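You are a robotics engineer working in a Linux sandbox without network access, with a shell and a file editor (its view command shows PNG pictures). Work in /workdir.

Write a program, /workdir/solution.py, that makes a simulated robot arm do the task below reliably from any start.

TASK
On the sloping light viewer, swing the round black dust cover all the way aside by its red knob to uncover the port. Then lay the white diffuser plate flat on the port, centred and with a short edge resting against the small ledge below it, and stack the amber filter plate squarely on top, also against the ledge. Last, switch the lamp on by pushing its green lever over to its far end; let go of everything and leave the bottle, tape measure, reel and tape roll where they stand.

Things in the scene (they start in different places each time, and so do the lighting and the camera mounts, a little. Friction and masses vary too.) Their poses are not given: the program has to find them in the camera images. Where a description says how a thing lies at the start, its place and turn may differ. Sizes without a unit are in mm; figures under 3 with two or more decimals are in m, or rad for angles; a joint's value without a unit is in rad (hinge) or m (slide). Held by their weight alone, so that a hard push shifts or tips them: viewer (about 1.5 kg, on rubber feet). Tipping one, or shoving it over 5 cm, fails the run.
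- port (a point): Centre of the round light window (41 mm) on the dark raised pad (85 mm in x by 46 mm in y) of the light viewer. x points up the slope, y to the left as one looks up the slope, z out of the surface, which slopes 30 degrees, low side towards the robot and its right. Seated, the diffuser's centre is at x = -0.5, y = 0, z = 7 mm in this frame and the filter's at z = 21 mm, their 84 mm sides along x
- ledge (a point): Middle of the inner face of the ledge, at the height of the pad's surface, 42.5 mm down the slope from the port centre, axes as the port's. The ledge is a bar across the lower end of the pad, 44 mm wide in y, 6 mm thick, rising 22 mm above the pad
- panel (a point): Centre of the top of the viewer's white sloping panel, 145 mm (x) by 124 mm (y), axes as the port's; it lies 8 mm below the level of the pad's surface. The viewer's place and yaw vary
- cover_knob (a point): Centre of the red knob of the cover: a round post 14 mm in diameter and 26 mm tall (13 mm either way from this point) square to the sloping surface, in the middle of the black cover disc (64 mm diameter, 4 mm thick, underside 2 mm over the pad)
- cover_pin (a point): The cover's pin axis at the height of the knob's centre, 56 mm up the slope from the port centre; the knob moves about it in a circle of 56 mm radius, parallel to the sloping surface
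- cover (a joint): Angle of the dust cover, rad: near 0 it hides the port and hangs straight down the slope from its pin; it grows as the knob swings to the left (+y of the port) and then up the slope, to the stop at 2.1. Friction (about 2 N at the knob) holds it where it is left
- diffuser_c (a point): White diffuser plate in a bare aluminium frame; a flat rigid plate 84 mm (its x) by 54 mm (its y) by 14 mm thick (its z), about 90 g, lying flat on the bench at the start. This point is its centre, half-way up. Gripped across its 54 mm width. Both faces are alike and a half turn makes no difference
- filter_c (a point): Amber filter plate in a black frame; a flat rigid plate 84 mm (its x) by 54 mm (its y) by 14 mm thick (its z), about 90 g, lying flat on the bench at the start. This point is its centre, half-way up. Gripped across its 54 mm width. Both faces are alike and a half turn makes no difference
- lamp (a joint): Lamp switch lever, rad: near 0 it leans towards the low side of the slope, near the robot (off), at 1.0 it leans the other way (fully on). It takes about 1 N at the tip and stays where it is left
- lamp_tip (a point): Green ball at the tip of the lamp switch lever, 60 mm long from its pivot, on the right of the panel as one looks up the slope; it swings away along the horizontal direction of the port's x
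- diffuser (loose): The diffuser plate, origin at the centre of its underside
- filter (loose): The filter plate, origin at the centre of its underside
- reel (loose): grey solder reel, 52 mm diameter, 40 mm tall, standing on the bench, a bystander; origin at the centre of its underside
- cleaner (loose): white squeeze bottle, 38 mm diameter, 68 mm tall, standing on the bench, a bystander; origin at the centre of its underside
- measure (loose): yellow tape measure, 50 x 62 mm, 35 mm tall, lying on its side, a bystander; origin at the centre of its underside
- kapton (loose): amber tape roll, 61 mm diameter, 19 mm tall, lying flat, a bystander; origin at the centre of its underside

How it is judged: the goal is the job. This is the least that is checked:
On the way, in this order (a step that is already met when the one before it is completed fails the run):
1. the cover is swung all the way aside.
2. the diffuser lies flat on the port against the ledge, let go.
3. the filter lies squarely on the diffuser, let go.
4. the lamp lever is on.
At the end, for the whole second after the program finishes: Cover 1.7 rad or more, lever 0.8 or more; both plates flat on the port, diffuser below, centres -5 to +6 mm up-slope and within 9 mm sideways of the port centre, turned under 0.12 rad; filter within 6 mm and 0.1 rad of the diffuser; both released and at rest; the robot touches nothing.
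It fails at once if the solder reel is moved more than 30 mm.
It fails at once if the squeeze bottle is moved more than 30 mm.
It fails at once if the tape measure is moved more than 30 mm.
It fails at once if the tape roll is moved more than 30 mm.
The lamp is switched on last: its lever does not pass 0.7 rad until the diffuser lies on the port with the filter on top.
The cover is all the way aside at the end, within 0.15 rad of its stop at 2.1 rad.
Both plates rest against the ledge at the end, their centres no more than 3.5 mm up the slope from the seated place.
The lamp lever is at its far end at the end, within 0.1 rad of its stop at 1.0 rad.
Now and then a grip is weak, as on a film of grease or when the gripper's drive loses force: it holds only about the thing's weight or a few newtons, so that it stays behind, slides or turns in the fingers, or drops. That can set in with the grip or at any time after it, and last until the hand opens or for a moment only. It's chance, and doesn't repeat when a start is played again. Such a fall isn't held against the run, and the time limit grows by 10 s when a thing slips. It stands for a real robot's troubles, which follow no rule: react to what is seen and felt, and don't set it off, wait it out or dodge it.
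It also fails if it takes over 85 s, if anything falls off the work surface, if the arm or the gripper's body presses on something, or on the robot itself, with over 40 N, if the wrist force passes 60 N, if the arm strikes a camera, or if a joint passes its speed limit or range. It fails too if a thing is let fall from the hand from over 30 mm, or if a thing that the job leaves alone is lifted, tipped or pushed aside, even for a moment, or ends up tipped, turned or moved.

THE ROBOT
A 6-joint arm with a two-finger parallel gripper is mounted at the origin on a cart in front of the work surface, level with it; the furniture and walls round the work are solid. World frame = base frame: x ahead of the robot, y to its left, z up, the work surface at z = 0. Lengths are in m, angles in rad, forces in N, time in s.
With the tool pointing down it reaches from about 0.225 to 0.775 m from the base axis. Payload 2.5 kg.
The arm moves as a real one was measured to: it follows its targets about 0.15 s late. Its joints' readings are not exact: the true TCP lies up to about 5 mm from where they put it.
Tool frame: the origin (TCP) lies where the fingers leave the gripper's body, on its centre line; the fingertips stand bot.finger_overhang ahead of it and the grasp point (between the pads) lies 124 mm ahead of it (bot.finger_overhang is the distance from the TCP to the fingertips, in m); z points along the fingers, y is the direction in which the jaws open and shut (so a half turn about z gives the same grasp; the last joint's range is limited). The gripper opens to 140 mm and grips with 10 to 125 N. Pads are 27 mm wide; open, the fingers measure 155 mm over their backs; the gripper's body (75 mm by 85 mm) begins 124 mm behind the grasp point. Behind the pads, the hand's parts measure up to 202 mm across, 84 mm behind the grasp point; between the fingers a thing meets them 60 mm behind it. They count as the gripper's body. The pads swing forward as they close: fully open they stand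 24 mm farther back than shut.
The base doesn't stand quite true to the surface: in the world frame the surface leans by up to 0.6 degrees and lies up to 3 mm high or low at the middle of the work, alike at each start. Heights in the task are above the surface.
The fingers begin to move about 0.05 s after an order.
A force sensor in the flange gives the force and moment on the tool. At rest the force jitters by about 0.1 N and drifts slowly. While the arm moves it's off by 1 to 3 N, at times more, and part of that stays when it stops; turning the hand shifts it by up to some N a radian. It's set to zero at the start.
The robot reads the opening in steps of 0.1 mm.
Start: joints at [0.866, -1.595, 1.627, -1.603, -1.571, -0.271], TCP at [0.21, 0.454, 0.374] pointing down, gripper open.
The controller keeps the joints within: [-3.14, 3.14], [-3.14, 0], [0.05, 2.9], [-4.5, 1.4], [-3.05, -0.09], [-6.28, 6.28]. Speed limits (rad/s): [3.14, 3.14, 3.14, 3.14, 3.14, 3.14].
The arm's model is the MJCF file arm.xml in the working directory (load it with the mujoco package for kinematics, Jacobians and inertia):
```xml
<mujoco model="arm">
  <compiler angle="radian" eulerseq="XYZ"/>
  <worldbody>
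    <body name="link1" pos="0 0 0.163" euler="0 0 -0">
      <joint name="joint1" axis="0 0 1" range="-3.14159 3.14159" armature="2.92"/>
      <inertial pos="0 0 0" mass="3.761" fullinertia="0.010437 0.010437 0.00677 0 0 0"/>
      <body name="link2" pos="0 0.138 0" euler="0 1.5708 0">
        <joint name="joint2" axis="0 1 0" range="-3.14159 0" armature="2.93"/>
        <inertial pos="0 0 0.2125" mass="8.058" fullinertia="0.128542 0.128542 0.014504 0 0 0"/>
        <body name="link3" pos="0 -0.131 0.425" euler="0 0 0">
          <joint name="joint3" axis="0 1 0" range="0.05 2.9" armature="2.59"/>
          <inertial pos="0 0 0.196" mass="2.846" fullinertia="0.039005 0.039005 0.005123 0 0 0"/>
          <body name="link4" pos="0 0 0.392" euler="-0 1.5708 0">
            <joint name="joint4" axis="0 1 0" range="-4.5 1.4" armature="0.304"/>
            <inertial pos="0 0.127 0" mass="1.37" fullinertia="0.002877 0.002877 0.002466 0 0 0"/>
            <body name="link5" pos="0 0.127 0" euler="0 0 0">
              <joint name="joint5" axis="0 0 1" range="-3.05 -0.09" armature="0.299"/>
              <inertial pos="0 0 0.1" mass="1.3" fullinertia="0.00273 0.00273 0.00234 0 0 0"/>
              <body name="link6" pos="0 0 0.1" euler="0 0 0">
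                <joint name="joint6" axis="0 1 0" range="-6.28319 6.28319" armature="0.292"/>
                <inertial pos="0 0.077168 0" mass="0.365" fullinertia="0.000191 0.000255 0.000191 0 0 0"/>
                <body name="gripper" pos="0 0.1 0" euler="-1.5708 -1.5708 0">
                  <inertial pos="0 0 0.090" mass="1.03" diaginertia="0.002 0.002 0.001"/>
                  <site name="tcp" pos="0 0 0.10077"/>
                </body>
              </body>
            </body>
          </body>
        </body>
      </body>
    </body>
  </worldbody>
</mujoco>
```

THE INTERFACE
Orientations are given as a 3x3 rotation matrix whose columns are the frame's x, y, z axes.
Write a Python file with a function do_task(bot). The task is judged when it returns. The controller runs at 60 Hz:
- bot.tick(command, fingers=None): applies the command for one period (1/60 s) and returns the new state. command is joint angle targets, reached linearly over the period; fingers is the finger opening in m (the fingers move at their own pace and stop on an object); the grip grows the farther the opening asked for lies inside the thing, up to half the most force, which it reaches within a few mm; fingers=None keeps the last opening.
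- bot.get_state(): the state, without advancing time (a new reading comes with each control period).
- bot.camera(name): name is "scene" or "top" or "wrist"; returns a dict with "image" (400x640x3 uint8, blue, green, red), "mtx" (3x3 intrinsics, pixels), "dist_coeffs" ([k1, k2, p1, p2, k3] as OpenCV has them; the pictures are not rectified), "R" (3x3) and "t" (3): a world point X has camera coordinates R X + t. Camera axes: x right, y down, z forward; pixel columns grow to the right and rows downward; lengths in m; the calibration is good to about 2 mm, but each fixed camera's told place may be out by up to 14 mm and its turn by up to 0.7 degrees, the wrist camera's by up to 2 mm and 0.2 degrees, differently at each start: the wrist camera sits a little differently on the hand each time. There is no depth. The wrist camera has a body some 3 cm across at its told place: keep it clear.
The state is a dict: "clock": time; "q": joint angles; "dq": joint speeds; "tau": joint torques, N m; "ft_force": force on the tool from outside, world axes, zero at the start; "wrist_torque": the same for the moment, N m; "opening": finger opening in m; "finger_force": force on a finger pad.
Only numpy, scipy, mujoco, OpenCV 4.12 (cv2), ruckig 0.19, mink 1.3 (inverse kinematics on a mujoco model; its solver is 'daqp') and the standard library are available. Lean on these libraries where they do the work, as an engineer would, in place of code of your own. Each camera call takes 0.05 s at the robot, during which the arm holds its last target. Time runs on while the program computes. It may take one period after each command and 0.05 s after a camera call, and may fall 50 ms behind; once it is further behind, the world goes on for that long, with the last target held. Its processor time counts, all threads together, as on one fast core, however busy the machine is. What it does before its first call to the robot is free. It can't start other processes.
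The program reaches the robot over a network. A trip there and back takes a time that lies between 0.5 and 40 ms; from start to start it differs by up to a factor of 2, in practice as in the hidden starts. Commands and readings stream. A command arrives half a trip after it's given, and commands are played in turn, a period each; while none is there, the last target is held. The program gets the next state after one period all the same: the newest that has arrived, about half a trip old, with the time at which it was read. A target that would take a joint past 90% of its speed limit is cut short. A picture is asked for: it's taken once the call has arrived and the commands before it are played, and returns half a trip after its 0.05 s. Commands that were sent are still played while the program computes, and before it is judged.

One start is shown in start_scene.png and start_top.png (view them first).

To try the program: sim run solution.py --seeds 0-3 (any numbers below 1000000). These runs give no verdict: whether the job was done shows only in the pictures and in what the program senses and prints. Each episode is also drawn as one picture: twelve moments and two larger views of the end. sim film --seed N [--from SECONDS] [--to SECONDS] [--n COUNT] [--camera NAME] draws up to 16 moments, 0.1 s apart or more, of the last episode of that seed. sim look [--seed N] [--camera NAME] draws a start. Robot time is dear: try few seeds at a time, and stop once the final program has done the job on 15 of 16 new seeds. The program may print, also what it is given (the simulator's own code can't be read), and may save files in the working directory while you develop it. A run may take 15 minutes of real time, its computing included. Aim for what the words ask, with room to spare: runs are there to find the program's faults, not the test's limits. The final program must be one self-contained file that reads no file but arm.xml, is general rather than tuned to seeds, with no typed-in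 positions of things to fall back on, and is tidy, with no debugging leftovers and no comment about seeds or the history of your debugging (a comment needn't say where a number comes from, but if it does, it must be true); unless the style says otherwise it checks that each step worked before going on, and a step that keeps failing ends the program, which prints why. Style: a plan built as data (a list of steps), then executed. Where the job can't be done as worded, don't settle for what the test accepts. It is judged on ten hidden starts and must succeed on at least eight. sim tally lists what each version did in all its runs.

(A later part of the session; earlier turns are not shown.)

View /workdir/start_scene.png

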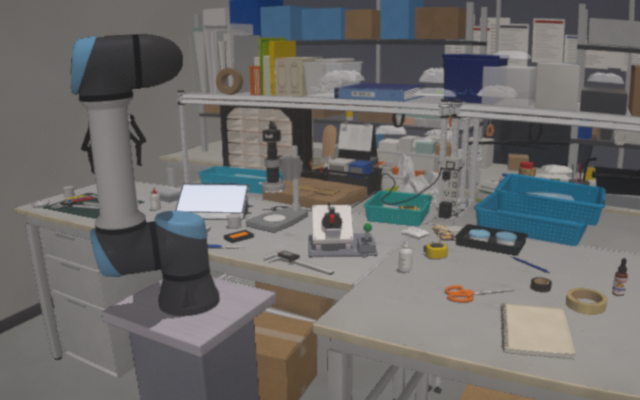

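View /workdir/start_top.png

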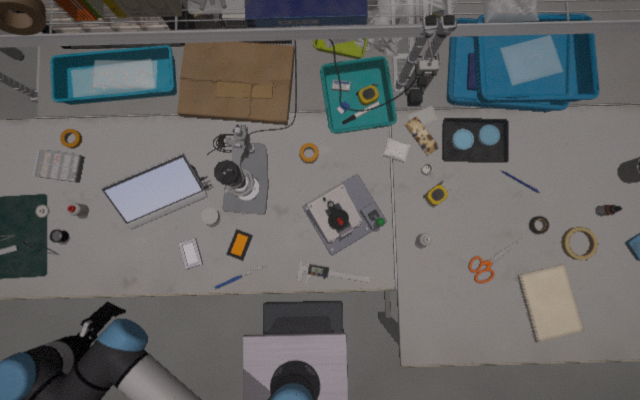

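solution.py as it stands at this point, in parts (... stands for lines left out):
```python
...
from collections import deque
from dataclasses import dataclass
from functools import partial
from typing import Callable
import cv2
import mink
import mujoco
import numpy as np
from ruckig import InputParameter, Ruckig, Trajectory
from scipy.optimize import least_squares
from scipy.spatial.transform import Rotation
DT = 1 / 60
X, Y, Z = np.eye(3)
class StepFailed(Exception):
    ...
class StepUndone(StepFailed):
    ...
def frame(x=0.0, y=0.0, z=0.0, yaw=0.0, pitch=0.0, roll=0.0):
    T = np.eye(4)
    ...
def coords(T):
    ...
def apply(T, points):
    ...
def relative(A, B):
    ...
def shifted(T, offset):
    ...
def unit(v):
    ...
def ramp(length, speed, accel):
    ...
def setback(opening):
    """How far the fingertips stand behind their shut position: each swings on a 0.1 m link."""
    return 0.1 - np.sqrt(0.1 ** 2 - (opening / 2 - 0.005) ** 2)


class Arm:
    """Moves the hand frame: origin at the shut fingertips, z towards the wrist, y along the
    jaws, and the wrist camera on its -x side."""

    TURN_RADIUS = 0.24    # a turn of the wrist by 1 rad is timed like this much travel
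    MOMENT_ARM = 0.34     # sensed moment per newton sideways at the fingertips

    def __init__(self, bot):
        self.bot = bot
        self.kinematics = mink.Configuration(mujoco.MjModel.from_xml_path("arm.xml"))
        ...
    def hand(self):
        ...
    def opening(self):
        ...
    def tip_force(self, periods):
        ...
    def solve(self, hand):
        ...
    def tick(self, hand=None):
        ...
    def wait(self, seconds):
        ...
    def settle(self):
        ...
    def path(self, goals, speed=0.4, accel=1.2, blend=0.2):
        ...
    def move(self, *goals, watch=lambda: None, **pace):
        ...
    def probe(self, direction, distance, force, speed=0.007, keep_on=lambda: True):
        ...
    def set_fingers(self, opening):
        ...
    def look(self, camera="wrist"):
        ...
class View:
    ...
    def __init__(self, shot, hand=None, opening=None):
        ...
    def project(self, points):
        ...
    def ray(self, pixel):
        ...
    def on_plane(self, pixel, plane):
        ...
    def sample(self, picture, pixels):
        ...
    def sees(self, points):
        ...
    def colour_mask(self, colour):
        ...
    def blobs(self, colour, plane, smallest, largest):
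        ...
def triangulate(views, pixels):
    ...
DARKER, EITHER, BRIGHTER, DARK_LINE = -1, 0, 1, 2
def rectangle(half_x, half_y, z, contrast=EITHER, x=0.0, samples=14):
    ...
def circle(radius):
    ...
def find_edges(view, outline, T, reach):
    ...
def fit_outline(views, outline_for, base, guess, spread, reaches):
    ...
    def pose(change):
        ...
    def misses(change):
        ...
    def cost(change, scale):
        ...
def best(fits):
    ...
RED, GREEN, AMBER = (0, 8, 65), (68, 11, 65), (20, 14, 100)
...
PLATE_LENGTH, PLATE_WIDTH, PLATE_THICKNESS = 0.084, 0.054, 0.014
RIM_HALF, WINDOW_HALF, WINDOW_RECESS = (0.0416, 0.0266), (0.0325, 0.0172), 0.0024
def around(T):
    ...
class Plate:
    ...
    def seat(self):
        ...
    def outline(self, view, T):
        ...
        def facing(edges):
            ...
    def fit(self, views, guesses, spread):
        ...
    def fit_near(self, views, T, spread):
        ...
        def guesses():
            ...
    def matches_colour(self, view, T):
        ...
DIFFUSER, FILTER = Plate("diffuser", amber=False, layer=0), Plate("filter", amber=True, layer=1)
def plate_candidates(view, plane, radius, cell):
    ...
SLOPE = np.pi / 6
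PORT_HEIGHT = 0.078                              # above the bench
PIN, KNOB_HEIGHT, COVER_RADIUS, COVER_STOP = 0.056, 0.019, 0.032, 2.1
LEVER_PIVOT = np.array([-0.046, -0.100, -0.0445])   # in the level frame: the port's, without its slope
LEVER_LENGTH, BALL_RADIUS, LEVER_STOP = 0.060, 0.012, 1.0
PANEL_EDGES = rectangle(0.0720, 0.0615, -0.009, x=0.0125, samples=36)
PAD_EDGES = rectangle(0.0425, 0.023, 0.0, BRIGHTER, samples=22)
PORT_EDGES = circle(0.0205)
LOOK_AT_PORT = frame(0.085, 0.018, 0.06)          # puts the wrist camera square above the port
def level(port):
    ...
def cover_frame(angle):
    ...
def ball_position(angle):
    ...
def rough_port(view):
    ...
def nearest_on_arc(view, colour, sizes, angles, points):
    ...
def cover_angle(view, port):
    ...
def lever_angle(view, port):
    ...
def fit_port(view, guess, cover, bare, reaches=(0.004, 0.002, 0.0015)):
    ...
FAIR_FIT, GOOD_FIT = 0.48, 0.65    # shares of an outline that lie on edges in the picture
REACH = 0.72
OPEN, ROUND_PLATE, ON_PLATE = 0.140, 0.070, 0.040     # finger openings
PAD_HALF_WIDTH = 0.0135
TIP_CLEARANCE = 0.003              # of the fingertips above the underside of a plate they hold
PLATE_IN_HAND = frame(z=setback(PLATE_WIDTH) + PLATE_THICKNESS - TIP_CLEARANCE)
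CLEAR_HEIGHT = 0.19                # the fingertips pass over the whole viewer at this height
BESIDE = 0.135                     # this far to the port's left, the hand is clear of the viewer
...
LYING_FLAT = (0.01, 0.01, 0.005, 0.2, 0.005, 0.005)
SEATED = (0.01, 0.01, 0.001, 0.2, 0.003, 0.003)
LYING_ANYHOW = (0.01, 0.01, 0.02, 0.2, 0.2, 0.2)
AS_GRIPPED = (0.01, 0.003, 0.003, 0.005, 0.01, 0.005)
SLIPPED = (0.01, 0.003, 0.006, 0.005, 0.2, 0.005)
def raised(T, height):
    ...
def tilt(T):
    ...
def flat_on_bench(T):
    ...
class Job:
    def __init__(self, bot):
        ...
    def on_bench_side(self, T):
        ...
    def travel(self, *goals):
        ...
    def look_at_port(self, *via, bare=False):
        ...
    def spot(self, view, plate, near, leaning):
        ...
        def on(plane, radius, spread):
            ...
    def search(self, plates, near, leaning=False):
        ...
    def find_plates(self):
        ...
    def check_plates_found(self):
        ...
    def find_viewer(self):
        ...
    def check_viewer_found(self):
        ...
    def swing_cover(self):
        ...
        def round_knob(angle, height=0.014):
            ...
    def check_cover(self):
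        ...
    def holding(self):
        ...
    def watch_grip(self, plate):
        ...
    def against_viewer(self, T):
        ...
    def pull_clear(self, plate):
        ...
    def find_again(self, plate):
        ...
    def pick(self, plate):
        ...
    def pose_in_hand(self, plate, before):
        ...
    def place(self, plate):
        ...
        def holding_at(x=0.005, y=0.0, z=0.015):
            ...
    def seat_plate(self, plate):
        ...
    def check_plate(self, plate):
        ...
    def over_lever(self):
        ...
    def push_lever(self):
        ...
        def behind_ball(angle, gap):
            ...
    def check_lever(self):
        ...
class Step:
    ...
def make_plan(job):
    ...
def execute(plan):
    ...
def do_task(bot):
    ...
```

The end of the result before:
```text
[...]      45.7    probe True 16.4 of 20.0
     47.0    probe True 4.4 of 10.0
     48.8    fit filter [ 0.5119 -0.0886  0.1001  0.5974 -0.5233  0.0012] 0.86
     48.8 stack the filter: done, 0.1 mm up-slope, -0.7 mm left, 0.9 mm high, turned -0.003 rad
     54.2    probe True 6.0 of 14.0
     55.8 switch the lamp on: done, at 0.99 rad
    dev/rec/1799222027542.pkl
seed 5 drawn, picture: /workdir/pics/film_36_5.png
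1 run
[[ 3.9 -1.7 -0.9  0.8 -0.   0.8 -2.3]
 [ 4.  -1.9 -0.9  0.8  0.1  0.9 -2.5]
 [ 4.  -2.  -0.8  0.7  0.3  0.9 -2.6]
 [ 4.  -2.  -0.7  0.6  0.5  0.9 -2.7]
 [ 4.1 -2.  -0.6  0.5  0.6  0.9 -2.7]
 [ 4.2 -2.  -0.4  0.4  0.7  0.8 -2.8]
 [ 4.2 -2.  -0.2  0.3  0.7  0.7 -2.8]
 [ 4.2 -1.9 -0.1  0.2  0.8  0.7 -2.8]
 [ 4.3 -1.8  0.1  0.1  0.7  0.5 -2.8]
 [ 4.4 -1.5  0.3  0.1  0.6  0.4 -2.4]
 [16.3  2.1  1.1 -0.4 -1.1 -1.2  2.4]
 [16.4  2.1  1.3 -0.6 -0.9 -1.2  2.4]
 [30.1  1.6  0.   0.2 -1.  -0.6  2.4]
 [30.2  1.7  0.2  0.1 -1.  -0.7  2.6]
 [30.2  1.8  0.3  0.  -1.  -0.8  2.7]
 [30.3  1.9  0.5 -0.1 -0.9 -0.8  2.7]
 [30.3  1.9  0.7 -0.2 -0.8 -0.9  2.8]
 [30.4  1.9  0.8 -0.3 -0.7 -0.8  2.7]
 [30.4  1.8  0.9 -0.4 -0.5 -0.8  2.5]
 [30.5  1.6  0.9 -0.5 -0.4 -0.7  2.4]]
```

```bash
cd /workdir; sed -i 's/TURN_RADIUS = 0.24 /TURN_RADIUS = 0.30 /' solution.py; cat solution.py | sed -n '1,420p'
```

```bash
cd /workdir; sed -n '420,900p' solution.py
```

```text
"""Uncover the light viewer's port, stack the diffuser and the filter on it, switch the lamp on.

The top camera gives rough places, the wrist camera fits outlines of the things to their edges,
and the last millimetres to the bench, the pad, the ledge and the two stops are found by touch.
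The job is the list of steps in make_plan(); each is checked, and tried again if it has not worked.
"""
from collections import deque
from dataclasses import dataclass
from functools import partial
from typing import Callable

import cv2
import mink
import mujoco
import numpy as np
from ruckig import InputParameter, Ruckig, Trajectory
from scipy.optimize import least_squares
from scipy.spatial.transform import Rotation

DT = 1 / 60
X, Y, Z = np.eye(3)


class StepFailed(Exception):
    """A step did not do what it should; the message says why."""


class StepUndone(StepFailed):
    """The work of the step before has been disturbed."""


# ---------------------------------------------------------------- frames (4x4 matrices)

def frame(x=0.0, y=0.0, z=0.0, yaw=0.0, pitch=0.0, roll=0.0):
    T = np.eye(4)
    T[:3, :3] = Rotation.from_euler("ZYX", [yaw, pitch, roll]).as_matrix()
    T[:3, 3] = x, y, z
    return T


def coords(T):
    """The inverse of frame(): x, y, z, yaw, pitch, roll."""
    return np.r_[T[:3, 3], Rotation.from_matrix(T[:3, :3]).as_euler("ZYX")]


def apply(T, points):
    return np.asarray(points) @ T[:3, :3].T + T[:3, 3]


def relative(A, B):
    """Frame B as seen from frame A."""
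    return np.linalg.inv(A) @ B


def shifted(T, offset):
    return frame(*offset) @ T


def unit(v):
    return v / np.linalg.norm(v, axis=-1, keepdims=True)


# ---------------------------------------------------------------- the arm

def ramp(length, speed, accel):
    """Jerk-limited progress from 0 to 1 along a path of this length, one value a period."""
    length = max(length, 1e-6)
    order = InputParameter(1)
    order.current_position, order.target_position = [0.0], [length]
    order.max_velocity, order.max_acceleration, order.max_jerk = [speed], [accel], [10 * accel]
    path = Trajectory(1)
    Ruckig(1).calculate(order, path)
    times = np.minimum(np.arange(1, path.duration / DT + 1) * DT, path.duration)
    return np.array([path.at_time(t)[0][0] for t in times]) / length


def setback(opening):
    """How far the fingertips stand behind their shut position: each swings on a 0.1 m link."""
    return 0.1 - np.sqrt(0.1 ** 2 - (opening / 2 - 0.005) ** 2)


class Arm:
    """Moves the hand frame: origin at the shut fingertips, z towards the wrist, y along the
    jaws, and the wrist camera on its -x side."""

    TURN_RADIUS = 0.30    # a turn of the wrist by 1 rad is timed like this much travel
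    MOMENT_ARM = 0.34     # sensed moment per newton sideways at the fingertips

    def __init__(self, bot):
        self.bot = bot
        self.kinematics = mink.Configuration(mujoco.MjModel.from_xml_path("arm.xml"))
        self.reach = mink.FrameTask("tcp", "site", position_cost=1.0, orientation_cost=1.0)
        self.limits = [mink.ConfigurationLimit(self.kinematics.model)]
        self.tcp_in_hand = frame(z=bot.finger_overhang) @ np.diag([-1.0, 1.0, -1.0, 1.0])
        self.state = bot.get_state()
        self.q = np.array(self.state["q"])
        self.target = self.hand
        self.fingers = None
        self.recent = deque([self.state], maxlen=8)

    @property
    def hand(self):
        self.kinematics.update(self.state["q"])
        tcp = self.kinematics.get_transform_frame_to_world("tcp", "site").as_matrix()
        return tcp @ np.linalg.inv(self.tcp_in_hand)

    @property
    def opening(self):
        return self.state["opening"]

    def tip_force(self, periods):
        """Mean force on the fingertips. Its sideways part comes from the moment, which is steadier."""
        states, axis = list(self.recent)[-periods:], self.target[:3, 2]
        force, moment = (np.mean([s[key] for s in states], axis=0) for key in ("ft_force", "wrist_torque"))
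        return (force @ axis) * axis + np.cross(axis, moment) / self.MOMENT_ARM

    def solve(self, hand):
        self.kinematics.update(self.q)
        self.reach.set_target(mink.SE3.from_matrix(hand @ self.tcp_in_hand))
        for _ in range(6):
            step = mink.solve_ik(self.kinematics, [self.reach], 1.0, "daqp", 1e-6, limits=self.limits)
            self.kinematics.integrate_inplace(step, 1.0)
            if np.abs(step).max() < 2e-3:
                return self.kinematics.q
        raise StepFailed("the hand cannot reach that far")

    def tick(self, hand=None):
        if hand is not None:
            self.q, self.target = self.solve(hand), hand
        self.state = self.bot.tick(self.q, self.fingers)
        self.recent.append(self.state)

    def wait(self, seconds):
        for _ in range(round(seconds / DT)):
            self.tick()

    def settle(self):
        """Wait for the joints to catch up with their targets."""
        for _ in range(40):
            self.tick()
            if np.abs(self.state["q"] - self.q).max() < 3e-4:
                return

    def path(self, goals, speed=0.4, accel=1.2, blend=0.2):
        """Straight lines through the goals; each starts `blend` s before the last one ends."""
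        start = last = self.target
        legs, end = [], 0
        for goal in goals:
            shift = goal[:3, 3] - last[:3, 3]
            turn = Rotation.from_matrix(goal[:3, :3] @ last[:3, :3].T).as_rotvec()
            base_turn = np.arctan2(*goal[1::-1, 3]) - np.arctan2(*last[1::-1, 3])
            length = max(np.linalg.norm(shift), self.TURN_RADIUS * np.linalg.norm(turn - base_turn * Z))
            progress = ramp(length, speed, accel)
            begin = max(end - min(round(blend / DT), len(progress) - 1), 0)
            legs.append((begin, progress, shift, turn))
            last, end = goal, begin + len(progress)
        for k in range(end):
            T = start.copy()
            for begin, progress, shift, turn in legs:
                if k >= begin:
                    u = progress[min(k - begin, len(progress) - 1)]
                    T[:3, 3] += u * shift
                    T[:3, :3] = Rotation.from_rotvec(u * turn).as_matrix() @ T[:3, :3]
            yield T

    def move(self, *goals, watch=lambda: None, **pace):
        """`watch` is called each period, and may raise to stop the move."""
        for hand in self.path(goals, **pace):
            self.tick(hand)
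            watch()

    def probe(self, direction, distance, force, speed=0.007, keep_on=lambda: True):
        """Creep along `direction` until something pushes back with `force`; say whether it did."""
        self.settle()
        self.wait(0.1)
        rest = self.tip_force(6)
        goal = shifted(self.target, direction * distance)
        for hand in [*self.path([goal], speed, 0.3), *[goal] * 12]:
            self.tick(hand)
            if (rest - self.tip_force(2)) @ direction > force:
                ahead = (hand[:3, 3] - self.hand[:3, 3]) @ direction
                self.tick(shifted(hand, -direction * ahead))
                return True
            if not keep_on():
                break
        return False

    def set_fingers(self, opening):
        """Order an opening and wait until the fingers stand still."""
        self.fingers = opening
        self.wait(0.15)
        for _ in range(20):
            before = self.opening
            self.wait(0.05)
            if abs(self.opening - before) < 3e-4:
                return

    def look(self, camera="wrist"):
        self.settle()
        return View(self.bot.camera(camera), *((self.hand, self.opening) if camera == "wrist" else ()))


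# ---------------------------------------------------------------- pictures

class View:
    """One picture with its calibration and, for the wrist camera, the fingers that block it."""

    def __init__(self, shot, hand=None, opening=None):
        self.image = shot["image"]
        self.K, self.distortion = np.asarray(shot["mtx"]), np.asarray(shot["dist_coeffs"])
        self.R, self.t = np.asarray(shot["R"]), np.asarray(shot["t"])
        self.eye = -self.R.T @ self.t
        self.hand, self.opening = hand, opening
        self.grey = cv2.GaussianBlur(cv2.cvtColor(self.image, cv2.COLOR_BGR2GRAY).astype(np.float32),
                                     (0, 0), 0.7)
        self.hsv = cv2.cvtColor(cv2.GaussianBlur(self.image, (0, 0), 0.7), cv2.COLOR_BGR2HSV)

    def project(self, points):
        p = points @ self.R.T + self.t
        x, y = np.moveaxis(np.clip(p[..., :2] / np.maximum(p[..., 2:], 1e-3), -1.3, 1.3), -1, 0)
        k1, k2, p1, p2, k3 = self.distortion
        r2 = x * x + y * y
        gain = 1 + r2 * (k1 + r2 * (k2 + r2 * k3))
        u = x * gain + 2 * p1 * x * y + p2 * (r2 + 2 * x * x)
        v = y * gain + 2 * p2 * x * y + p1 * (r2 + 2 * y * y)
        return np.stack([u, v], -1) * np.diag(self.K)[:2] + self.K[:2, 2]

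    def ray(self, pixel):
        xy = cv2.undistortPoints(np.array([[pixel]], float), self.K, self.distortion)[0, 0]
        return unit(self.R.T @ np.r_[xy, 1.0])

    def on_plane(self, pixel, plane):
        """Where a pixel's ray meets the xy plane of a frame."""
        ray, normal = self.ray(pixel), plane[:3, 2]
        return self.eye + ray * ((plane[:3, 3] - self.eye) @ normal) / (ray @ normal)

    def sample(self, picture, pixels):
        return cv2.remap(picture, pixels.astype(np.float32), None, cv2.INTER_LINEAR)

    def sees(self, points):
        """Which points lie inside the picture and not behind a finger."""
        pixels = self.project(points)
        seen = np.all((pixels > 4) & (pixels < np.array(self.grey.shape[::-1]) - 5), axis=-1)
        if self.hand is not None:
            to_hand = np.linalg.inv(self.hand)
            eye, p = apply(to_hand, self.eye), apply(to_hand, points)
            for side in (-0.017, 0.017):
                along = np.minimum((side - eye[0]) / np.maximum(p[..., :1] - eye[0], 1e-6), 1.0)
                x, y, z = np.moveaxis(eye + along * (p - eye), -1, 0)
                seen &= ~((x > -0.018) & (z > setback(self.opening) - 0.003)
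                          & (np.abs(y) > self.opening / 2 - 0.003))
        return seen

    def colour_mask(self, colour):
        hue, spread, saturation = colour
        off = (self.hsv[..., 0].astype(int) - hue + 90) % 180 - 90
        chroma = self.hsv[..., 1] / 255 * self.hsv[..., 2]
        return (np.abs(off) <= spread) & (self.hsv[..., 1] >= saturation) & (chroma >= 22)

    def blobs(self, colour, plane, smallest, largest):
        """Pixel centres of the patches of a colour whose diameter, on the plane, is in range."""
        _, _, stats, centres = cv2.connectedComponentsWithStats(self.colour_mask(colour).astype(np.uint8))
        found = []
        for area, centre in zip(stats[1:, cv2.CC_STAT_AREA], centres[1:]):
            if area >= 5:
                depth = (self.R @ self.on_plane(centre, plane) + self.t)[2]
                if smallest < 2 * np.sqrt(area / np.pi) * depth / self.K[0, 0] < largest:
                    found.append(centre)
        return found


def triangulate(views, pixels):
    across = [np.eye(3) - np.outer(v.ray(p), v.ray(p)) for v, p in zip(views, pixels)]
    return np.linalg.solve(sum(across), sum(A @ v.eye for A, v in zip(across, views)))


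# An outline is an array with one row per sample of an edge: its point (3), the outward direction
# across the edge (3), and what the picture does that way.
DARKER, EITHER, BRIGHTER, DARK_LINE = -1, 0, 1, 2


def rectangle(half_x, half_y, z, contrast=EITHER, x=0.0, samples=14):
    """Every side gets the same number of samples, so that the short ones count as much as the long."""
    sides = []
    for across, along in ((X, Y), (-X, Y), (Y, X), (-Y, X)):
        half = np.array([half_x, half_y, 0.0])
        ends = [x * X + z * Z + across * half + sign * along * (half - 0.004) for sign in (-1, 1)]
        sides.append(np.c_[np.linspace(*ends, samples), np.tile([*across, contrast], (samples, 1))])
    return np.vstack(sides)


def circle(radius):
    angles = np.linspace(0, 2 * np.pi, round(2 * np.pi * radius / 0.003), endpoint=False)
    outward = np.c_[np.cos(angles), np.sin(angles), 0 * angles]
    return np.c_[radius * outward, outward, np.full(len(angles), EITHER)]


def find_edges(view, outline, T, reach):
    """Search `reach` m either way across each visible sample of an outline posed at T.
    Returns the samples' points, the edge pixels found, their normals, and how clear each is (0 to 1)."""
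    outline = outline[view.sees(apply(T, outline[:, :3]))]
    if not len(outline):
        return np.zeros((0, 3)), np.zeros((0, 2)), np.zeros((0, 2)), np.zeros(0)
    points, across, contrast = outline[:, :3], outline[:, 3:6], outline[:, 6:]
    pixels = view.project(apply(T, points))
    outward = view.project(apply(T, points + 0.001 * across)) - pixels
    along = unit(view.project(apply(T, points + 0.001 * np.cross(Z, across))) - pixels)
    normal = along[:, ::-1] * [1, -1]
    normal *= np.sign(np.sum(normal * outward, axis=1, keepdims=True))
    width = max(reach * view.K[0, 0] / np.linalg.norm(T[:3, 3] - view.eye), 1.5)
    steps = np.arange(-round(4 * width) - 8, round(4 * width) + 9) / 4
    line = pixels[:, None] + steps[:, None] * normal[:, None]
    profile = np.mean([view.sample(view.grey, line + k * along[:, None]) for k in (-3, -1.5, 0, 1.5, 3)], axis=0)
    slope = profile[:, 11:-5] - profile[:, 5:-11]
    dip = (profile[:, 16:] + profile[:, :-16]) / 2 - profile[:, 8:-8]
    response = np.select([contrast == EITHER, contrast == DARK_LINE], [np.abs(slope), dip], contrast * slope)
    clarity = np.clip((response - 1.5) / 3.0, 0.0, 1.0)
    clarity[:, [0, -1]] = 0
    clarity[:, 1:-1] *= (response[:, 1:-1] >= response[:, :-2]) & (response[:, 1:-1] > response[:, 2:])
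    steps = steps[8:-8]
    choice = np.argmax(clarity * np.sqrt(np.clip(response, 0, 30)) * np.exp(-0.5 * (steps / width) ** 2), axis=1)
    return points, pixels + steps[choice, None] * normal, normal, clarity[np.arange(len(choice)), choice]


def fit_outline(views, outline_for, base, guess, spread, reaches):
    """Fit the pose base @ frame(*c) of an outline to the edges in the views.
    `spread` says how far each coordinate c may plausibly be from `guess` (0 fixes it).
    Returns the pose and the share of the visible outline that lies on an edge."""
    guess, spread = np.asarray(guess, float), np.asarray(spread, float)
    free = np.diag(spread)[:, spread > 0]
    change = np.zeros(free.shape[1])

    def pose(change):
        return base @ frame(*(guess + free @ change))

    def misses(change):
        T = pose(change)
        return np.concatenate([np.sum((view.project(apply(T, points)) - pixels) * normal, axis=1)
                               for view, (points, pixels, normal, _) in zip(views, edges)])

    def cost(change, scale):
        miss = misses(change) / scale
        return np.r_[scale * np.sign(miss) * np.sqrt(clarity * np.log1p(miss ** 2)), change]

    for reach in reaches:
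        T = pose(change)
        edges = [find_edges(view, outline_for(view, T), T, reach) for view in views]
        clarity = np.concatenate([found[3] for found in edges])
        change = least_squares(cost, change, args=(300 * reach,), max_nfev=8, ftol=1e-3).x
    return pose(change), clarity @ np.exp(-(misses(change) / 0.9) ** 4) / max(len(clarity), 30)


def best(fits):
    return max(fits, key=lambda fit: fit[1], default=(None, 0.0))


# ---------------------------------------------------------------- what the things look like

# Colours as OpenCV hue, hue tolerance and least saturation.
RED, GREEN, AMBER = (0, 8, 65), (68, 11, 65), (20, 14, 100)

# A plate's frame has its origin at the centre of the top face.
PLATE_LENGTH, PLATE_WIDTH, PLATE_THICKNESS = 0.084, 0.054, 0.014
RIM_HALF, WINDOW_HALF, WINDOW_RECESS = (0.0416, 0.0266), (0.0325, 0.0172), 0.0024


def around(T):
    return [T @ frame(x, y) for x, y in ((0, 0), (0.005, 0), (-0.005, 0), (0, 0.005), (0, -0.005))]


@dataclass(frozen=True)
class Plate:
    name: str
    amber: bool
    layer: int

    @property
    def seat(self):
        """Its pose in the port's frame when it rests against the ledge."""
        return frame(x=-0.0005, z=(self.layer + 1) * PLATE_THICKNESS)

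    def outline(self, view, T):
        """The edges that show from this view. A wall that is in view has one at its foot, and one
        at its top unless wall and top are both black."""
        eye = apply(np.linalg.inv(T), view.eye)

        def facing(edges):
            return np.sum(unit(eye - edges[:, :3]) * edges[:, 3:6], axis=1)

        if self.amber:
            rim, window = rectangle(*RIM_HALF, 0.0, BRIGHTER), rectangle(*WINDOW_HALF, 0.0, DARKER)
            rim[facing(rim) > 0, 2] = -PLATE_THICKNESS
            window[facing(window) < 0, 2] = -WINDOW_RECESS
            return np.vstack([rim, window])
        rim, foot = rectangle(*RIM_HALF, 0.0), rectangle(*RIM_HALF, -PLATE_THICKNESS)
        # White on white, the window's shaded wall is what shows best.
        groove = rectangle(*np.add(WINDOW_HALF, 0.0005), -WINDOW_RECESS / 2, DARK_LINE, samples=20)
        return np.vstack([rim, foot[facing(foot) > 0.1], groove])

    def fit(self, views, guesses, spread):
        """The plate's pose near one of the guesses, and how well the pictures bear it out (0 to 1).
        A later guess must do clearly better to be preferred."""
        pose, support = None, 0.0
        for guess in guesses:
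            T, share = fit_outline(views, self.outline, guess, np.zeros(6), spread, (0.004, 0.002, 0.0015))
            if share > support + 0.05 and self.matches_colour(views[-1], T):
                pose, support = T, share
            if support > 0.7:
                break
        return pose, support

    def fit_near(self, views, T, spread):
        """As fit(), for a plate that may lie a few centimetres from T, in the same plane."""
        def guesses():
            yield T
            for centre in plate_candidates(views[-1], T, 0.03, 0.0015)[:1] or [T]:
                yield from around(centre)
        return self.fit(views, guesses(), spread)

    def matches_colour(self, view, T):
```

```text
    def matches_colour(self, view, T):
        """Whether the window is amber, or else colourless and not much darker than its frame."""
        ring = rectangle(0.028, 0.013, 0.0, samples=8)
        inside, on_frame = apply(T, ring[:, :3]), apply(T, ring[:, :3] + 0.010 * ring[:, 3:6])
        seen = view.sees(inside) & view.sees(on_frame)
        if seen.sum() < 12:
            return False
        inside, on_frame = (tuple(view.project(p[seen]).round().astype(int).T[::-1]) for p in (inside, on_frame))
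        if self.amber:
            return view.colour_mask(AMBER)[inside].mean() > 0.6
        pale = (view.hsv[inside][:, 1] < 70) & (view.grey[inside] > np.maximum(0.65 * view.grey[on_frame], 40))
        return pale.mean() > 0.75


DIFFUSER, FILTER = Plate("diffuser", amber=False, layer=0), Plate("filter", amber=True, layer=1)


def plate_candidates(view, plane, radius, cell):
    """Poses, best first, at which a plate's two nested rectangles show on a plane, within
    `radius` of its origin. The picture is unwarped onto the plane at `cell` m a pixel."""
    n = round((radius + 0.05) / cell)
    axis = np.arange(-n, n + 1) * cell
    points = apply(plane, np.stack([*np.meshgrid(axis, axis), np.zeros((2 * n + 1,) * 2)], -1))
    flat = np.log(view.sample(view.grey, view.project(points)) + 10)
    near = (np.hypot(*np.meshgrid(axis, axis)) < radius).astype(np.float32)
    found = []
    for angle in np.arange(-90, 90, 7.5):
        turn = cv2.getRotationMatrix2D((n, n), angle, 1.0)
        turned = cv2.warpAffine(flat, turn, flat.shape, borderMode=cv2.BORDER_REPLICATE)
        slopes = [np.abs(cv2.Sobel(turned, cv2.CV_32F, 1 - k, k)) for k in (0, 1)]
        sides = []
        for k in (0, 1):
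            strength = np.tanh(2.5 * np.maximum(slopes[k] - 1.5 * slopes[1 - k], 0))
            lines = cv2.blur(strength, (1, round(2 * WINDOW_HALF[1 - k] / cell) | 1)[::1 - 2 * k])
            for sign in (-1, 1):
                outer, inner = (np.roll(lines, sign * round(half[k] / cell), axis=1 - k)
                                for half in (RIM_HALF, WINDOW_HALF))
                sides.append(np.sqrt(np.abs(outer * inner)) + 0.5 * (outer + inner))
        clutter = cv2.blur(np.tanh(slopes[0] + slopes[1]), (round(0.05 / cell) | 1, round(0.02 / cell) | 1))
        score = (sum(sides) / 4 + np.minimum.reduce(sides) - clutter) * near
        for _ in range(4):
            _, best, _, (u, v) = cv2.minMaxLoc(score)
            cv2.circle(score, (u, v), round(0.04 / cell), 0.0, -1)
            found.append((best, plane @ frame(yaw=np.radians(angle)) @ frame((u - n) * cell, (v - n) * cell)))
    poses = []
    for score, T in sorted(found, key=lambda item: -item[0]):
        if score > 0.3 and all(np.linalg.norm(T[:3, 3] - other[:3, 3]) > 0.03 for _, other in poses):
            poses.append((score, T))
    return [T for _, T in poses]


# The viewer, in the port's frame unless said otherwise.
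SLOPE = np.pi / 6
PORT_HEIGHT = 0.078                              # above the bench
PIN, KNOB_HEIGHT, COVER_RADIUS, COVER_STOP = 0.056, 0.019, 0.032, 2.1
LEVER_PIVOT = np.array([-0.046, -0.100, -0.0445])   # in the level frame: the port's, without its slope
LEVER_LENGTH, BALL_RADIUS, LEVER_STOP = 0.060, 0.012, 1.0
PANEL_EDGES = rectangle(0.0720, 0.0615, -0.009, x=0.0125, samples=36)
PAD_EDGES = rectangle(0.0425, 0.023, 0.0, BRIGHTER, samples=22)
PORT_EDGES = circle(0.0205)
LOOK_AT_PORT = frame(0.085, 0.018, 0.06)          # puts the wrist camera square above the port


def level(port):
    return port @ frame(pitch=SLOPE)


def cover_frame(angle):
    """On the knob's axis, at the pad's height; y is the way the knob travels as it opens."""
    return frame(x=PIN, yaw=-angle) @ frame(x=-PIN)


def ball_position(angle):
    """The lever's ball in the level frame; the lever stands upright half-way."""
    lean = angle - LEVER_STOP / 2
    return LEVER_PIVOT + LEVER_LENGTH * np.array([np.sin(lean), 0.0, np.cos(lean)])


def rough_port(view):
    """The port's pose from the red knob and the green ball, with the cover shut and the lamp off."""
    knob = apply(frame(pitch=-SLOPE), KNOB_HEIGHT * Z)
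    span = ball_position(0.1) - knob
    planes = [frame(z=PORT_HEIGHT + p[2]) for p in (knob, knob + span)]
    knobs, balls = ([view.on_plane(pixel, plane) for pixel in view.blobs(colour, plane, *sizes)]
                    for colour, plane, sizes in zip((RED, GREEN), planes, ((0.008, 0.032), (0.016, 0.040))))
    ring, dark = circle(0.021)[:, :3], 0.65 * np.median(view.grey)
    pairs = [(abs(np.linalg.norm(b - k) - np.linalg.norm(span)), k, b) for k in knobs for b in balls
             if np.median(view.sample(view.grey, view.project(k + ring)[None])) < dark]
    miss, k, b = min(pairs, key=lambda pair: pair[0], default=(np.inf, None, None))
    if miss > 0.025:
        raise StepFailed("no red knob on a black cover with a green ball beside it in view")
    yaw = np.arctan2(*(b - k)[1::-1]) - np.arctan2(*span[1::-1])
    return frame(*k, yaw=yaw) @ frame(*-knob, pitch=-SLOPE)


def nearest_on_arc(view, colour, sizes, angles, points):
    """The angle at which a part that moves through `points` best explains a patch of its colour."""
    pixels = view.project(points)
    blobs = view.blobs(colour, frame(*points.mean(axis=0)), *sizes)
    gaps = np.array([np.linalg.norm(pixels - blob, axis=1) for blob in blobs])
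    if not blobs or gaps.min() > 20:
        raise StepFailed("the knob or the lever's ball is not where it can be")
    return angles[gaps.min(axis=0).argmin()]


def cover_angle(view, port):
    angles = np.arange(-0.3, COVER_STOP + 0.3, 0.005)
    knob = np.c_[PIN * (1 - np.cos(angles)), PIN * np.sin(angles), np.full(len(angles), KNOB_HEIGHT)]
    return nearest_on_arc(view, RED, (0.008, 0.032), angles, apply(port, knob))


def lever_angle(view, port):
    angles = np.arange(-0.3, LEVER_STOP + 0.3, 0.005)
    return nearest_on_arc(view, GREEN, (0.016, 0.040), angles, apply(level(port), [*map(ball_position, angles)]))


def fit_port(view, guess, cover, bare, reaches=(0.004, 0.002, 0.0015)):
    """Refine the port's pose on the edges of the panel and, while no plate is on it, the pad."""
    outline = np.vstack([PANEL_EDGES, PAD_EDGES, PORT_EDGES] if bare else [PANEL_EDGES])
    x, y, _ = apply(np.linalg.inv(cover_frame(cover)), outline[:, :3]).T
    hidden = (np.hypot(x, y) < COVER_RADIUS + 0.004) | ((x > 0) & (x < PIN) & (np.abs(y) < 0.013))
    return fit_outline([view], lambda *_: outline[~hidden], np.eye(4), np.r_[coords(guess)[:4], -SLOPE, 0.0],
                       [0.01, 0.01, 0.01, 0.1, 0.004, 0.004], reaches)


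# ---------------------------------------------------------------- the job

FAIR_FIT, GOOD_FIT = 0.48, 0.65    # shares of an outline that lie on edges in the picture
REACH = 0.72
OPEN, ROUND_PLATE, ON_PLATE = 0.140, 0.070, 0.040     # finger openings
PAD_HALF_WIDTH = 0.0135
TIP_CLEARANCE = 0.003              # of the fingertips above the underside of a plate they hold
PLATE_IN_HAND = frame(z=setback(PLATE_WIDTH) + PLATE_THICKNESS - TIP_CLEARANCE)
CLEAR_HEIGHT = 0.19                # the fingertips pass over the whole viewer at this height
BESIDE = 0.135                     # this far to the port's left, the hand is clear of the viewer

# How far a plate may be from a guess: x, y, z, yaw, pitch, roll.
LYING_FLAT = (0.01, 0.01, 0.005, 0.2, 0.005, 0.005)
SEATED = (0.01, 0.01, 0.001, 0.2, 0.003, 0.003)
LYING_ANYHOW = (0.01, 0.01, 0.02, 0.2, 0.2, 0.2)
AS_GRIPPED = (0.01, 0.003, 0.003, 0.005, 0.01, 0.005)
SLIPPED = (0.01, 0.003, 0.006, 0.005, 0.2, 0.005)


def raised(T, height):
    return shifted(T, max(height - T[2, 3], 0.0) * Z)


def tilt(T):
    return np.arccos(min(T[2, 2], 1.0))


def flat_on_bench(T):
    return tilt(T) < 0.06 and abs(T[2, 3] - PLATE_THICKNESS) < 0.014


class Job:
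    def __init__(self, bot):
        self.arm = Arm(bot)
        self.port = None
        self.cover = 0.0
        self.lever_at_stop = False
        self.lying = {}        # plate: its pose, and the view that showed it
        self.last_near = {}    # plate: where to start looking when its pose is not known

    # ---- getting about

    def on_bench_side(self, T):
        return relative(level(self.port), T)[1, 3] > BESIDE

    def travel(self, *goals):
        """Move the empty hand. Between viewer and bench it goes by the viewer's low side, which
        keeps it from the swung cover and from what stands at the back of the bench."""
        if self.on_bench_side(self.arm.target) != self.on_bench_side(goals[0]):
            goals = (self.port @ frame(y=BESIDE + 0.005, z=0.10), *goals)
        self.arm.move(*goals)

    def look_at_port(self, *via, bare=False):
        self.travel(*via, self.port @ LOOK_AT_PORT)
        view = self.arm.look()
        if bare:
            self.cover = cover_angle(view, self.port)
        port, support = fit_port(view, self.port, self.cover, bare)
        if support > (FAIR_FIT if bare else GOOD_FIT):
            self.port = port
        elif bare:
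            raise StepFailed("the viewer's outline does not match the picture")
        return view

    # ---- finding things

    def spot(self, view, plate, near, leaning):
        """The best pose for a plate in one view: flat on the bench or on the slope, or leaning."""
        def on(plane, radius, spread):
            found = [T for T in plate_candidates(view, plane, radius, 0.002)
                     if np.hypot(*T[:2, 3]) < REACH and plate.matches_colour(view, T)]
            return [plate.fit([view], around(T), spread) for T in found[:3]]

        fits = on(frame(*near[:2], PLATE_THICKNESS), 0.35, LYING_FLAT)
        if leaning:
            fits += on(self.port @ frame(z=PLATE_THICKNESS), 0.12, LYING_FLAT)
            if best(fits)[1] < GOOD_FIT + 0.1:
                fits += on(self.port @ frame(z=PLATE_THICKNESS), 0.12, LYING_ANYHOW)
                for yaw in np.arange(8) * np.pi / 4:
                    fits += on(level(self.port) @ frame(z=-0.04, yaw=yaw, pitch=0.45), 0.18, LYING_ANYHOW)
        return best(fits)

    def search(self, plates, near, leaning=False):
        """Look down from above a place, and if need be from either side of it, for these plates."""
        self.arm.fingers = OPEN
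        sightings = {plate: (None, 0.0, None) for plate in plates}
        for dx, dy in ((0.0, 0.0), (-0.07, -0.12), (-0.07, 0.12)):
            unsure = [plate for plate in plates if sightings[plate][1] < GOOD_FIT]
            if not unsure:
                break
            self.arm.move(raised(self.arm.target, CLEAR_HEIGHT), frame(near[0] + dx, near[1] + dy, 0.27, pitch=-0.17))
            view = self.arm.look()
            for plate in unsure:
                sightings[plate] = best([sightings[plate], (*self.spot(view, plate, near, leaning), view)])
        for plate, (T, support, view) in sightings.items():
            if support < FAIR_FIT:
                raise StepFailed(f"cannot see the {plate.name}")
            self.lying[plate] = T, view

    def find_plates(self):
        top = self.arm.look("top")
        self.port = rough_port(top)
        bench = frame(*self.port[:2, 3], PLATE_THICKNESS)
        amber = [T for T in plate_candidates(top, bench, 0.65, 0.003) if FILTER.matches_colour(top, T)]
        if not amber:
            raise StepFailed("the top camera does not show the filter")
        self.search([DIFFUSER, FILTER], amber[0][:3, 3])

    def check_plates_found(self):
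        if not all(flat_on_bench(T) for T, _ in self.lying.values()):
            self.lying.clear()
            raise StepFailed("what looks like a plate does not lie on the bench")
        return ", ".join(f"{plate.name} at {T[0, 3]:.3f}, {T[1, 3]:.3f}" for plate, (T, _) in self.lying.items())

    def find_viewer(self):
        self.travel(self.port @ LOOK_AT_PORT @ frame(z=0.07))
        view = self.arm.look()
        rough = rough_port(view)
        self.port, _ = best(fit_port(view, rough @ cover_frame(-cover), cover, True, (0.008, 0.004, 0.002, 0.0015))
                            for cover in (0.0, 0.1, 0.2))

    def check_viewer_found(self):
        self.look_at_port(bare=True)
        x, y, _, yaw, _, _ = coords(self.port)
        return f"port at {x:.3f}, {y:.3f}, yaw {yaw:.2f}"

    # ---- the cover

    def swing_cover(self):
        """The jaws stand loosely round the knob, so that it finds its own radius along the pads."""
        arm = self.arm

        def round_knob(angle, height=0.014):
            return self.port @ cover_frame(angle) @ frame(z=height)

        arm.fingers = 0.036
        arm.move(round_knob(self.cover, 0.05))
        arm.move(round_knob(self.cover), speed=0.1)
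        arm.set_fingers(0.019)
        sweep = COVER_STOP - 0.04 - self.cover
        for u in ramp(abs(sweep), 1.1, 3.0):
            arm.tick(round_knob(self.cover + u * sweep))
        arm.probe(arm.target[:3, 1], 0.010, 2.0)
        arm.set_fingers(0.036)
        arm.move(arm.target @ frame(z=0.04))

    def check_cover(self):
        self.arm.fingers = 0.10
        self.cover = cover_angle(self.look_at_port(bare=True), self.port)
        if self.cover < COVER_STOP - 0.07:
            raise StepFailed(f"the cover stands at {self.cover:.2f} rad")
        return f"at {self.cover:.2f} rad"

    # ---- the plates

    def holding(self):
        return self.arm.fingers == ON_PLATE and abs(self.arm.opening - PLATE_WIDTH) < 0.008

    def watch_grip(self, plate):
        self.last_near[plate] = self.arm.hand[:3, 3]
        if not self.holding():
            raise StepFailed(f"the {plate.name} slipped out of the fingers")

    def against_viewer(self, T):
        """Whether a plate lies low on the viewer's left, too close to it for the usual grip."""
        x, y, z = relative(level(self.port), T)[:3, 3]
        return abs(x) < 0.13 and 0.06 < y < BESIDE and z < -0.025

    def pull_clear(self, plate):
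        """Pinch a fallen plate's outer part and slide it out. The jaws open along the viewer's side,
        and the hand leans away from it to clear the swung cover."""
        arm = self.arm
        T, _ = self.lying.pop(plate)
        yaw = coords(T)[3]
        quarter_turns = round((coords(self.port)[3] - np.pi / 2 - yaw) / (np.pi / 2))
        span, outward = (PLATE_LENGTH, 0.010) if quarter_turns % 2 else (PLATE_WIDTH, 0.022)
        grip = frame(*T[:2, 3], yaw=yaw + quarter_turns * np.pi / 2) @ frame(x=-outward, pitch=-0.4)
        self.last_near[plate] = T[:3, 3]
        arm.fingers = span + 0.018
        arm.move(raised(grip, CLEAR_HEIGHT), raised(grip, 0.05))
        arm.probe(-Z, 0.07, 4.5, speed=0.012)
        if arm.hand[2, 3] > T[2, 3]:
            arm.move(raised(grip, CLEAR_HEIGHT))
            raise StepFailed(f"the viewer keeps the fingers from reaching the {plate.name}")
        arm.move(shifted(arm.target, (0.001 + setback(span + 0.018) - setback(span)) * Z))
        arm.wait(0.1)
        arm.set_fingers(span - 0.014)
        arm.move(shifted(arm.target, 0.003 * Z), shifted(arm.target, 0.003 * Z + 0.075 * Y), speed=0.1)
        arm.settle()
        arm.set_fingers(span + 0.018)
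        arm.move(raised(arm.target, CLEAR_HEIGHT))

    def find_again(self, plate):
        near = self.last_near[plate]
        by_viewer = np.linalg.norm(near[:2] - self.port[:2, 3]) < 0.2
        self.search([plate], near, leaning=by_viewer)
        if self.against_viewer(self.lying[plate][0]):
            self.pull_clear(plate)
            self.search([plate], self.arm.target[:3, 3], leaning=True)
        off_stack = np.linalg.norm(relative(self.port, self.lying[plate][0])[:2, 3]) > 0.08
        if plate is FILTER and by_viewer and off_stack:
            try:
                self.check_plate(DIFFUSER)
            except StepFailed as why:
                raise StepUndone(why) from why

    def pick(self, plate):
        arm = self.arm
        T, first_view = self.lying.pop(plate)
        self.last_near[plate] = T[:3, 3]
        if tilt(T) > 0.7:
            raise StepFailed(f"the {plate.name} leans too steeply to be gripped")
        x, y, z = relative(self.port, T)[:3, 3]
        if abs(x) < 0.09 and abs(y) < 0.105 and z < -0.03:
            raise StepFailed(f"the {plate.name} lies too close under the viewer's panel to be gripped")
        if T[0, 0] < 0:
            T = T @ frame(yaw=np.pi)      # keeps the wrist camera on the robot's side
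        on_bench = flat_on_bench(T)
        in_the_open = on_bench and self.on_bench_side(T)
        hover = T @ frame(z=0.045)
        arm.fingers = ROUND_PLATE
        self.travel(raised(hover, 0.11 if in_the_open else CLEAR_HEIGHT), hover)
        view = arm.look()
        if on_bench or tilt(relative(self.port, T)) < 0.03:
            T, support = plate.fit_near([view], T, LYING_FLAT)
        else:
            T, support = plate.fit_near([first_view, view], T, LYING_ANYHOW)
        if support < FAIR_FIT:
            raise StepFailed(f"the {plate.name} is not where it was seen")
        T = T if T[:3, 0] @ hover[:3, 0] > 0 else T @ frame(yaw=np.pi)

        # Fingertip heights above the plate's top. On the bench the slow approach ends by touching it.
        back_off = TIP_CLEARANCE + setback(ROUND_PLATE) - setback(PLATE_WIDTH)
        slow_from = -0.002 if in_the_open else 0.03 if on_bench else 0.01
        end = -PLATE_THICKNESS + (-0.008 if on_bench else back_off + 0.003)
        tips = T @ frame(z=-setback(ROUND_PLATE))
        arm.move(tips @ frame(z=0.03), tips @ frame(z=slow_from), speed=0.1)
        if arm.probe(-T[:3, 2], slow_from - end, 4.5, speed=0.007 if in_the_open else 0.011):
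            if relative(tips, arm.hand)[2, 3] > -0.005:
                arm.move(hover)
                raise StepFailed(f"something keeps the fingers from getting round the {plate.name}")
            arm.move(arm.target @ frame(z=back_off))
            arm.wait(0.1)
        arm.set_fingers(ON_PLATE)
        if not self.holding() or arm.state["finger_force"] < 20:
            arm.set_fingers(ROUND_PLATE)
            arm.move(hover)
            self.lying[plate] = T, view
            raise StepFailed(f"no firm grip on the {plate.name}")

    def pose_in_hand(self, plate, before):
        """The held plate's pose in the hand frame; it may have slid or turned since `before`."""
        view = self.arm.look()
        self.watch_grip(plate)
        T, support = plate.fit([view], [view.hand @ before], AS_GRIPPED)
        if support < GOOD_FIT:
            guesses = [view.hand @ PLATE_IN_HAND @ frame(x, pitch=pitch)
                       for pitch in (0.0, -0.3, 0.3) for x in np.arange(0.014, -0.03, -0.006)]
            slipped, its_support = plate.fit([view], guesses, SLIPPED)
            if its_support > support + 0.08:
                T, support = slipped, its_support
        return relative(view.hand, T) if support > FAIR_FIT else before

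    def place(self, plate):
        """Carry the plate in low and a little up-slope of its seat, so that the ledge would catch
        it; lower it until it touches, slide it down until it meets the ledge, and let go."""
        arm, in_hand = self.arm, PLATE_IN_HAND
        watch = partial(self.watch_grip, plate)
        up_slope, _, normal = self.port[:3, :3].T

        def holding_at(x=0.005, y=0.0, z=0.015):
            return self.port @ frame(x, y, z) @ plate.seat @ np.linalg.inv(in_hand)

        if self.on_bench_side(arm.target):
            arm.move(shifted(arm.target, 0.06 * Z), holding_at(0.025, BESIDE + 0.025), speed=0.3, watch=watch)
            in_hand = self.pose_in_hand(plate, in_hand)
            arm.move(holding_at(), watch=watch)
        else:
            lifted, above = arm.target @ frame(z=0.02), holding_at(z=0.02)
            far = np.linalg.norm(lifted[:3, 3] - above[:3, 3]) > 0.03
            over_the_top = [raised(lifted, CLEAR_HEIGHT - 0.02), raised(above, CLEAR_HEIGHT - 0.02)] if far else []
            arm.move(lifted, *over_the_top, above, watch=watch)
        in_hand = self.pose_in_hand(plate, in_hand)
        arm.move(holding_at(), watch=watch)
        if arm.probe(-normal, 0.020, 4.0, speed=0.008, keep_on=self.holding):
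            arm.move(shifted(arm.target, 0.0008 * normal))
        if self.holding():
            arm.probe(-up_slope, 0.010, 2.0, keep_on=self.holding)
        arm.set_fingers(ROUND_PLATE)
        arm.move(arm.target @ frame(z=0.035))

    def seat_plate(self, plate):
        if not self.holding():
            if plate not in self.lying:
                self.find_again(plate)
            self.pick(plate)
        self.place(plate)

    def check_plate(self, plate):
        view = self.look_at_port()
        seat = self.port @ plate.seat
        self.last_near[plate] = seat[:3, 3]
        T, support = plate.fit_near([view], seat, SEATED)
        if support < FAIR_FIT + 0.05:
            raise StepFailed(f"the {plate.name} does not lie flat on the port")
        x, y, z, yaw, _, _ = coords(relative(seat, T))
        offset = f"{1000 * x:.1f} mm up-slope, {1000 * y:.1f} mm left, {1000 * z:.1f} mm high, turned {yaw:.3f} rad"
        if abs(x) > 0.002 or abs(y) > 0.0025 or abs(z) > 0.007 or abs(yaw) > 0.04:
            self.lying[plate] = T, view
            raise StepFailed(f"the {plate.name} is off its seat: {offset}")
        return offset

    # ---- the lamp

    def over_lever(self):
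        return level(self.port) @ frame(*LEVER_PIVOT) @ frame(0.06, 0.018, 0.13)

    def push_lever(self):
        """Push the ball with the side of the shut fingers."""
        arm = self.arm

        def behind_ball(angle, gap):
            x, y, _ = ball_position(angle)
            return level(self.port) @ frame(x - BALL_RADIUS - PAD_HALF_WIDTH - gap, y,
                                            ball_position(LEVER_STOP)[2] - 0.007)

        arm.fingers = 0.0
        start = behind_ball(0.0, 0.008)
        arm.move(raised(start, CLEAR_HEIGHT), start @ frame(z=0.04))
        arm.move(start, speed=0.15)
        arm.move(behind_ball(LEVER_STOP, 0.006), speed=0.04)
        self.lever_at_stop = arm.probe(start[:3, 0], 0.014, 2.0)
        back = arm.target @ frame(x=-0.012)
        arm.move(back, raised(back, self.over_lever()[2, 3]), self.over_lever())

    def check_lever(self):
        angle = lever_angle(self.arm.look(), self.port)
        if not self.lever_at_stop or angle < LEVER_STOP - 0.08:
            raise StepFailed(f"the lever stands at {angle:.2f} rad; stop felt: {self.lever_at_stop}")
        return f"at {angle:.2f} rad"


# ---------------------------------------------------------------- the plan

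@dataclass(frozen=True)
class Step:
    name: str
    act: Callable[[], None]
    check: Callable[[], str]     # says what it found, or raises StepFailed
    tries: int


def make_plan(job):
    return [
        Step("find the plates", job.find_plates, job.check_plates_found, 2),
        Step("find the viewer", job.find_viewer, job.check_viewer_found, 3),
```

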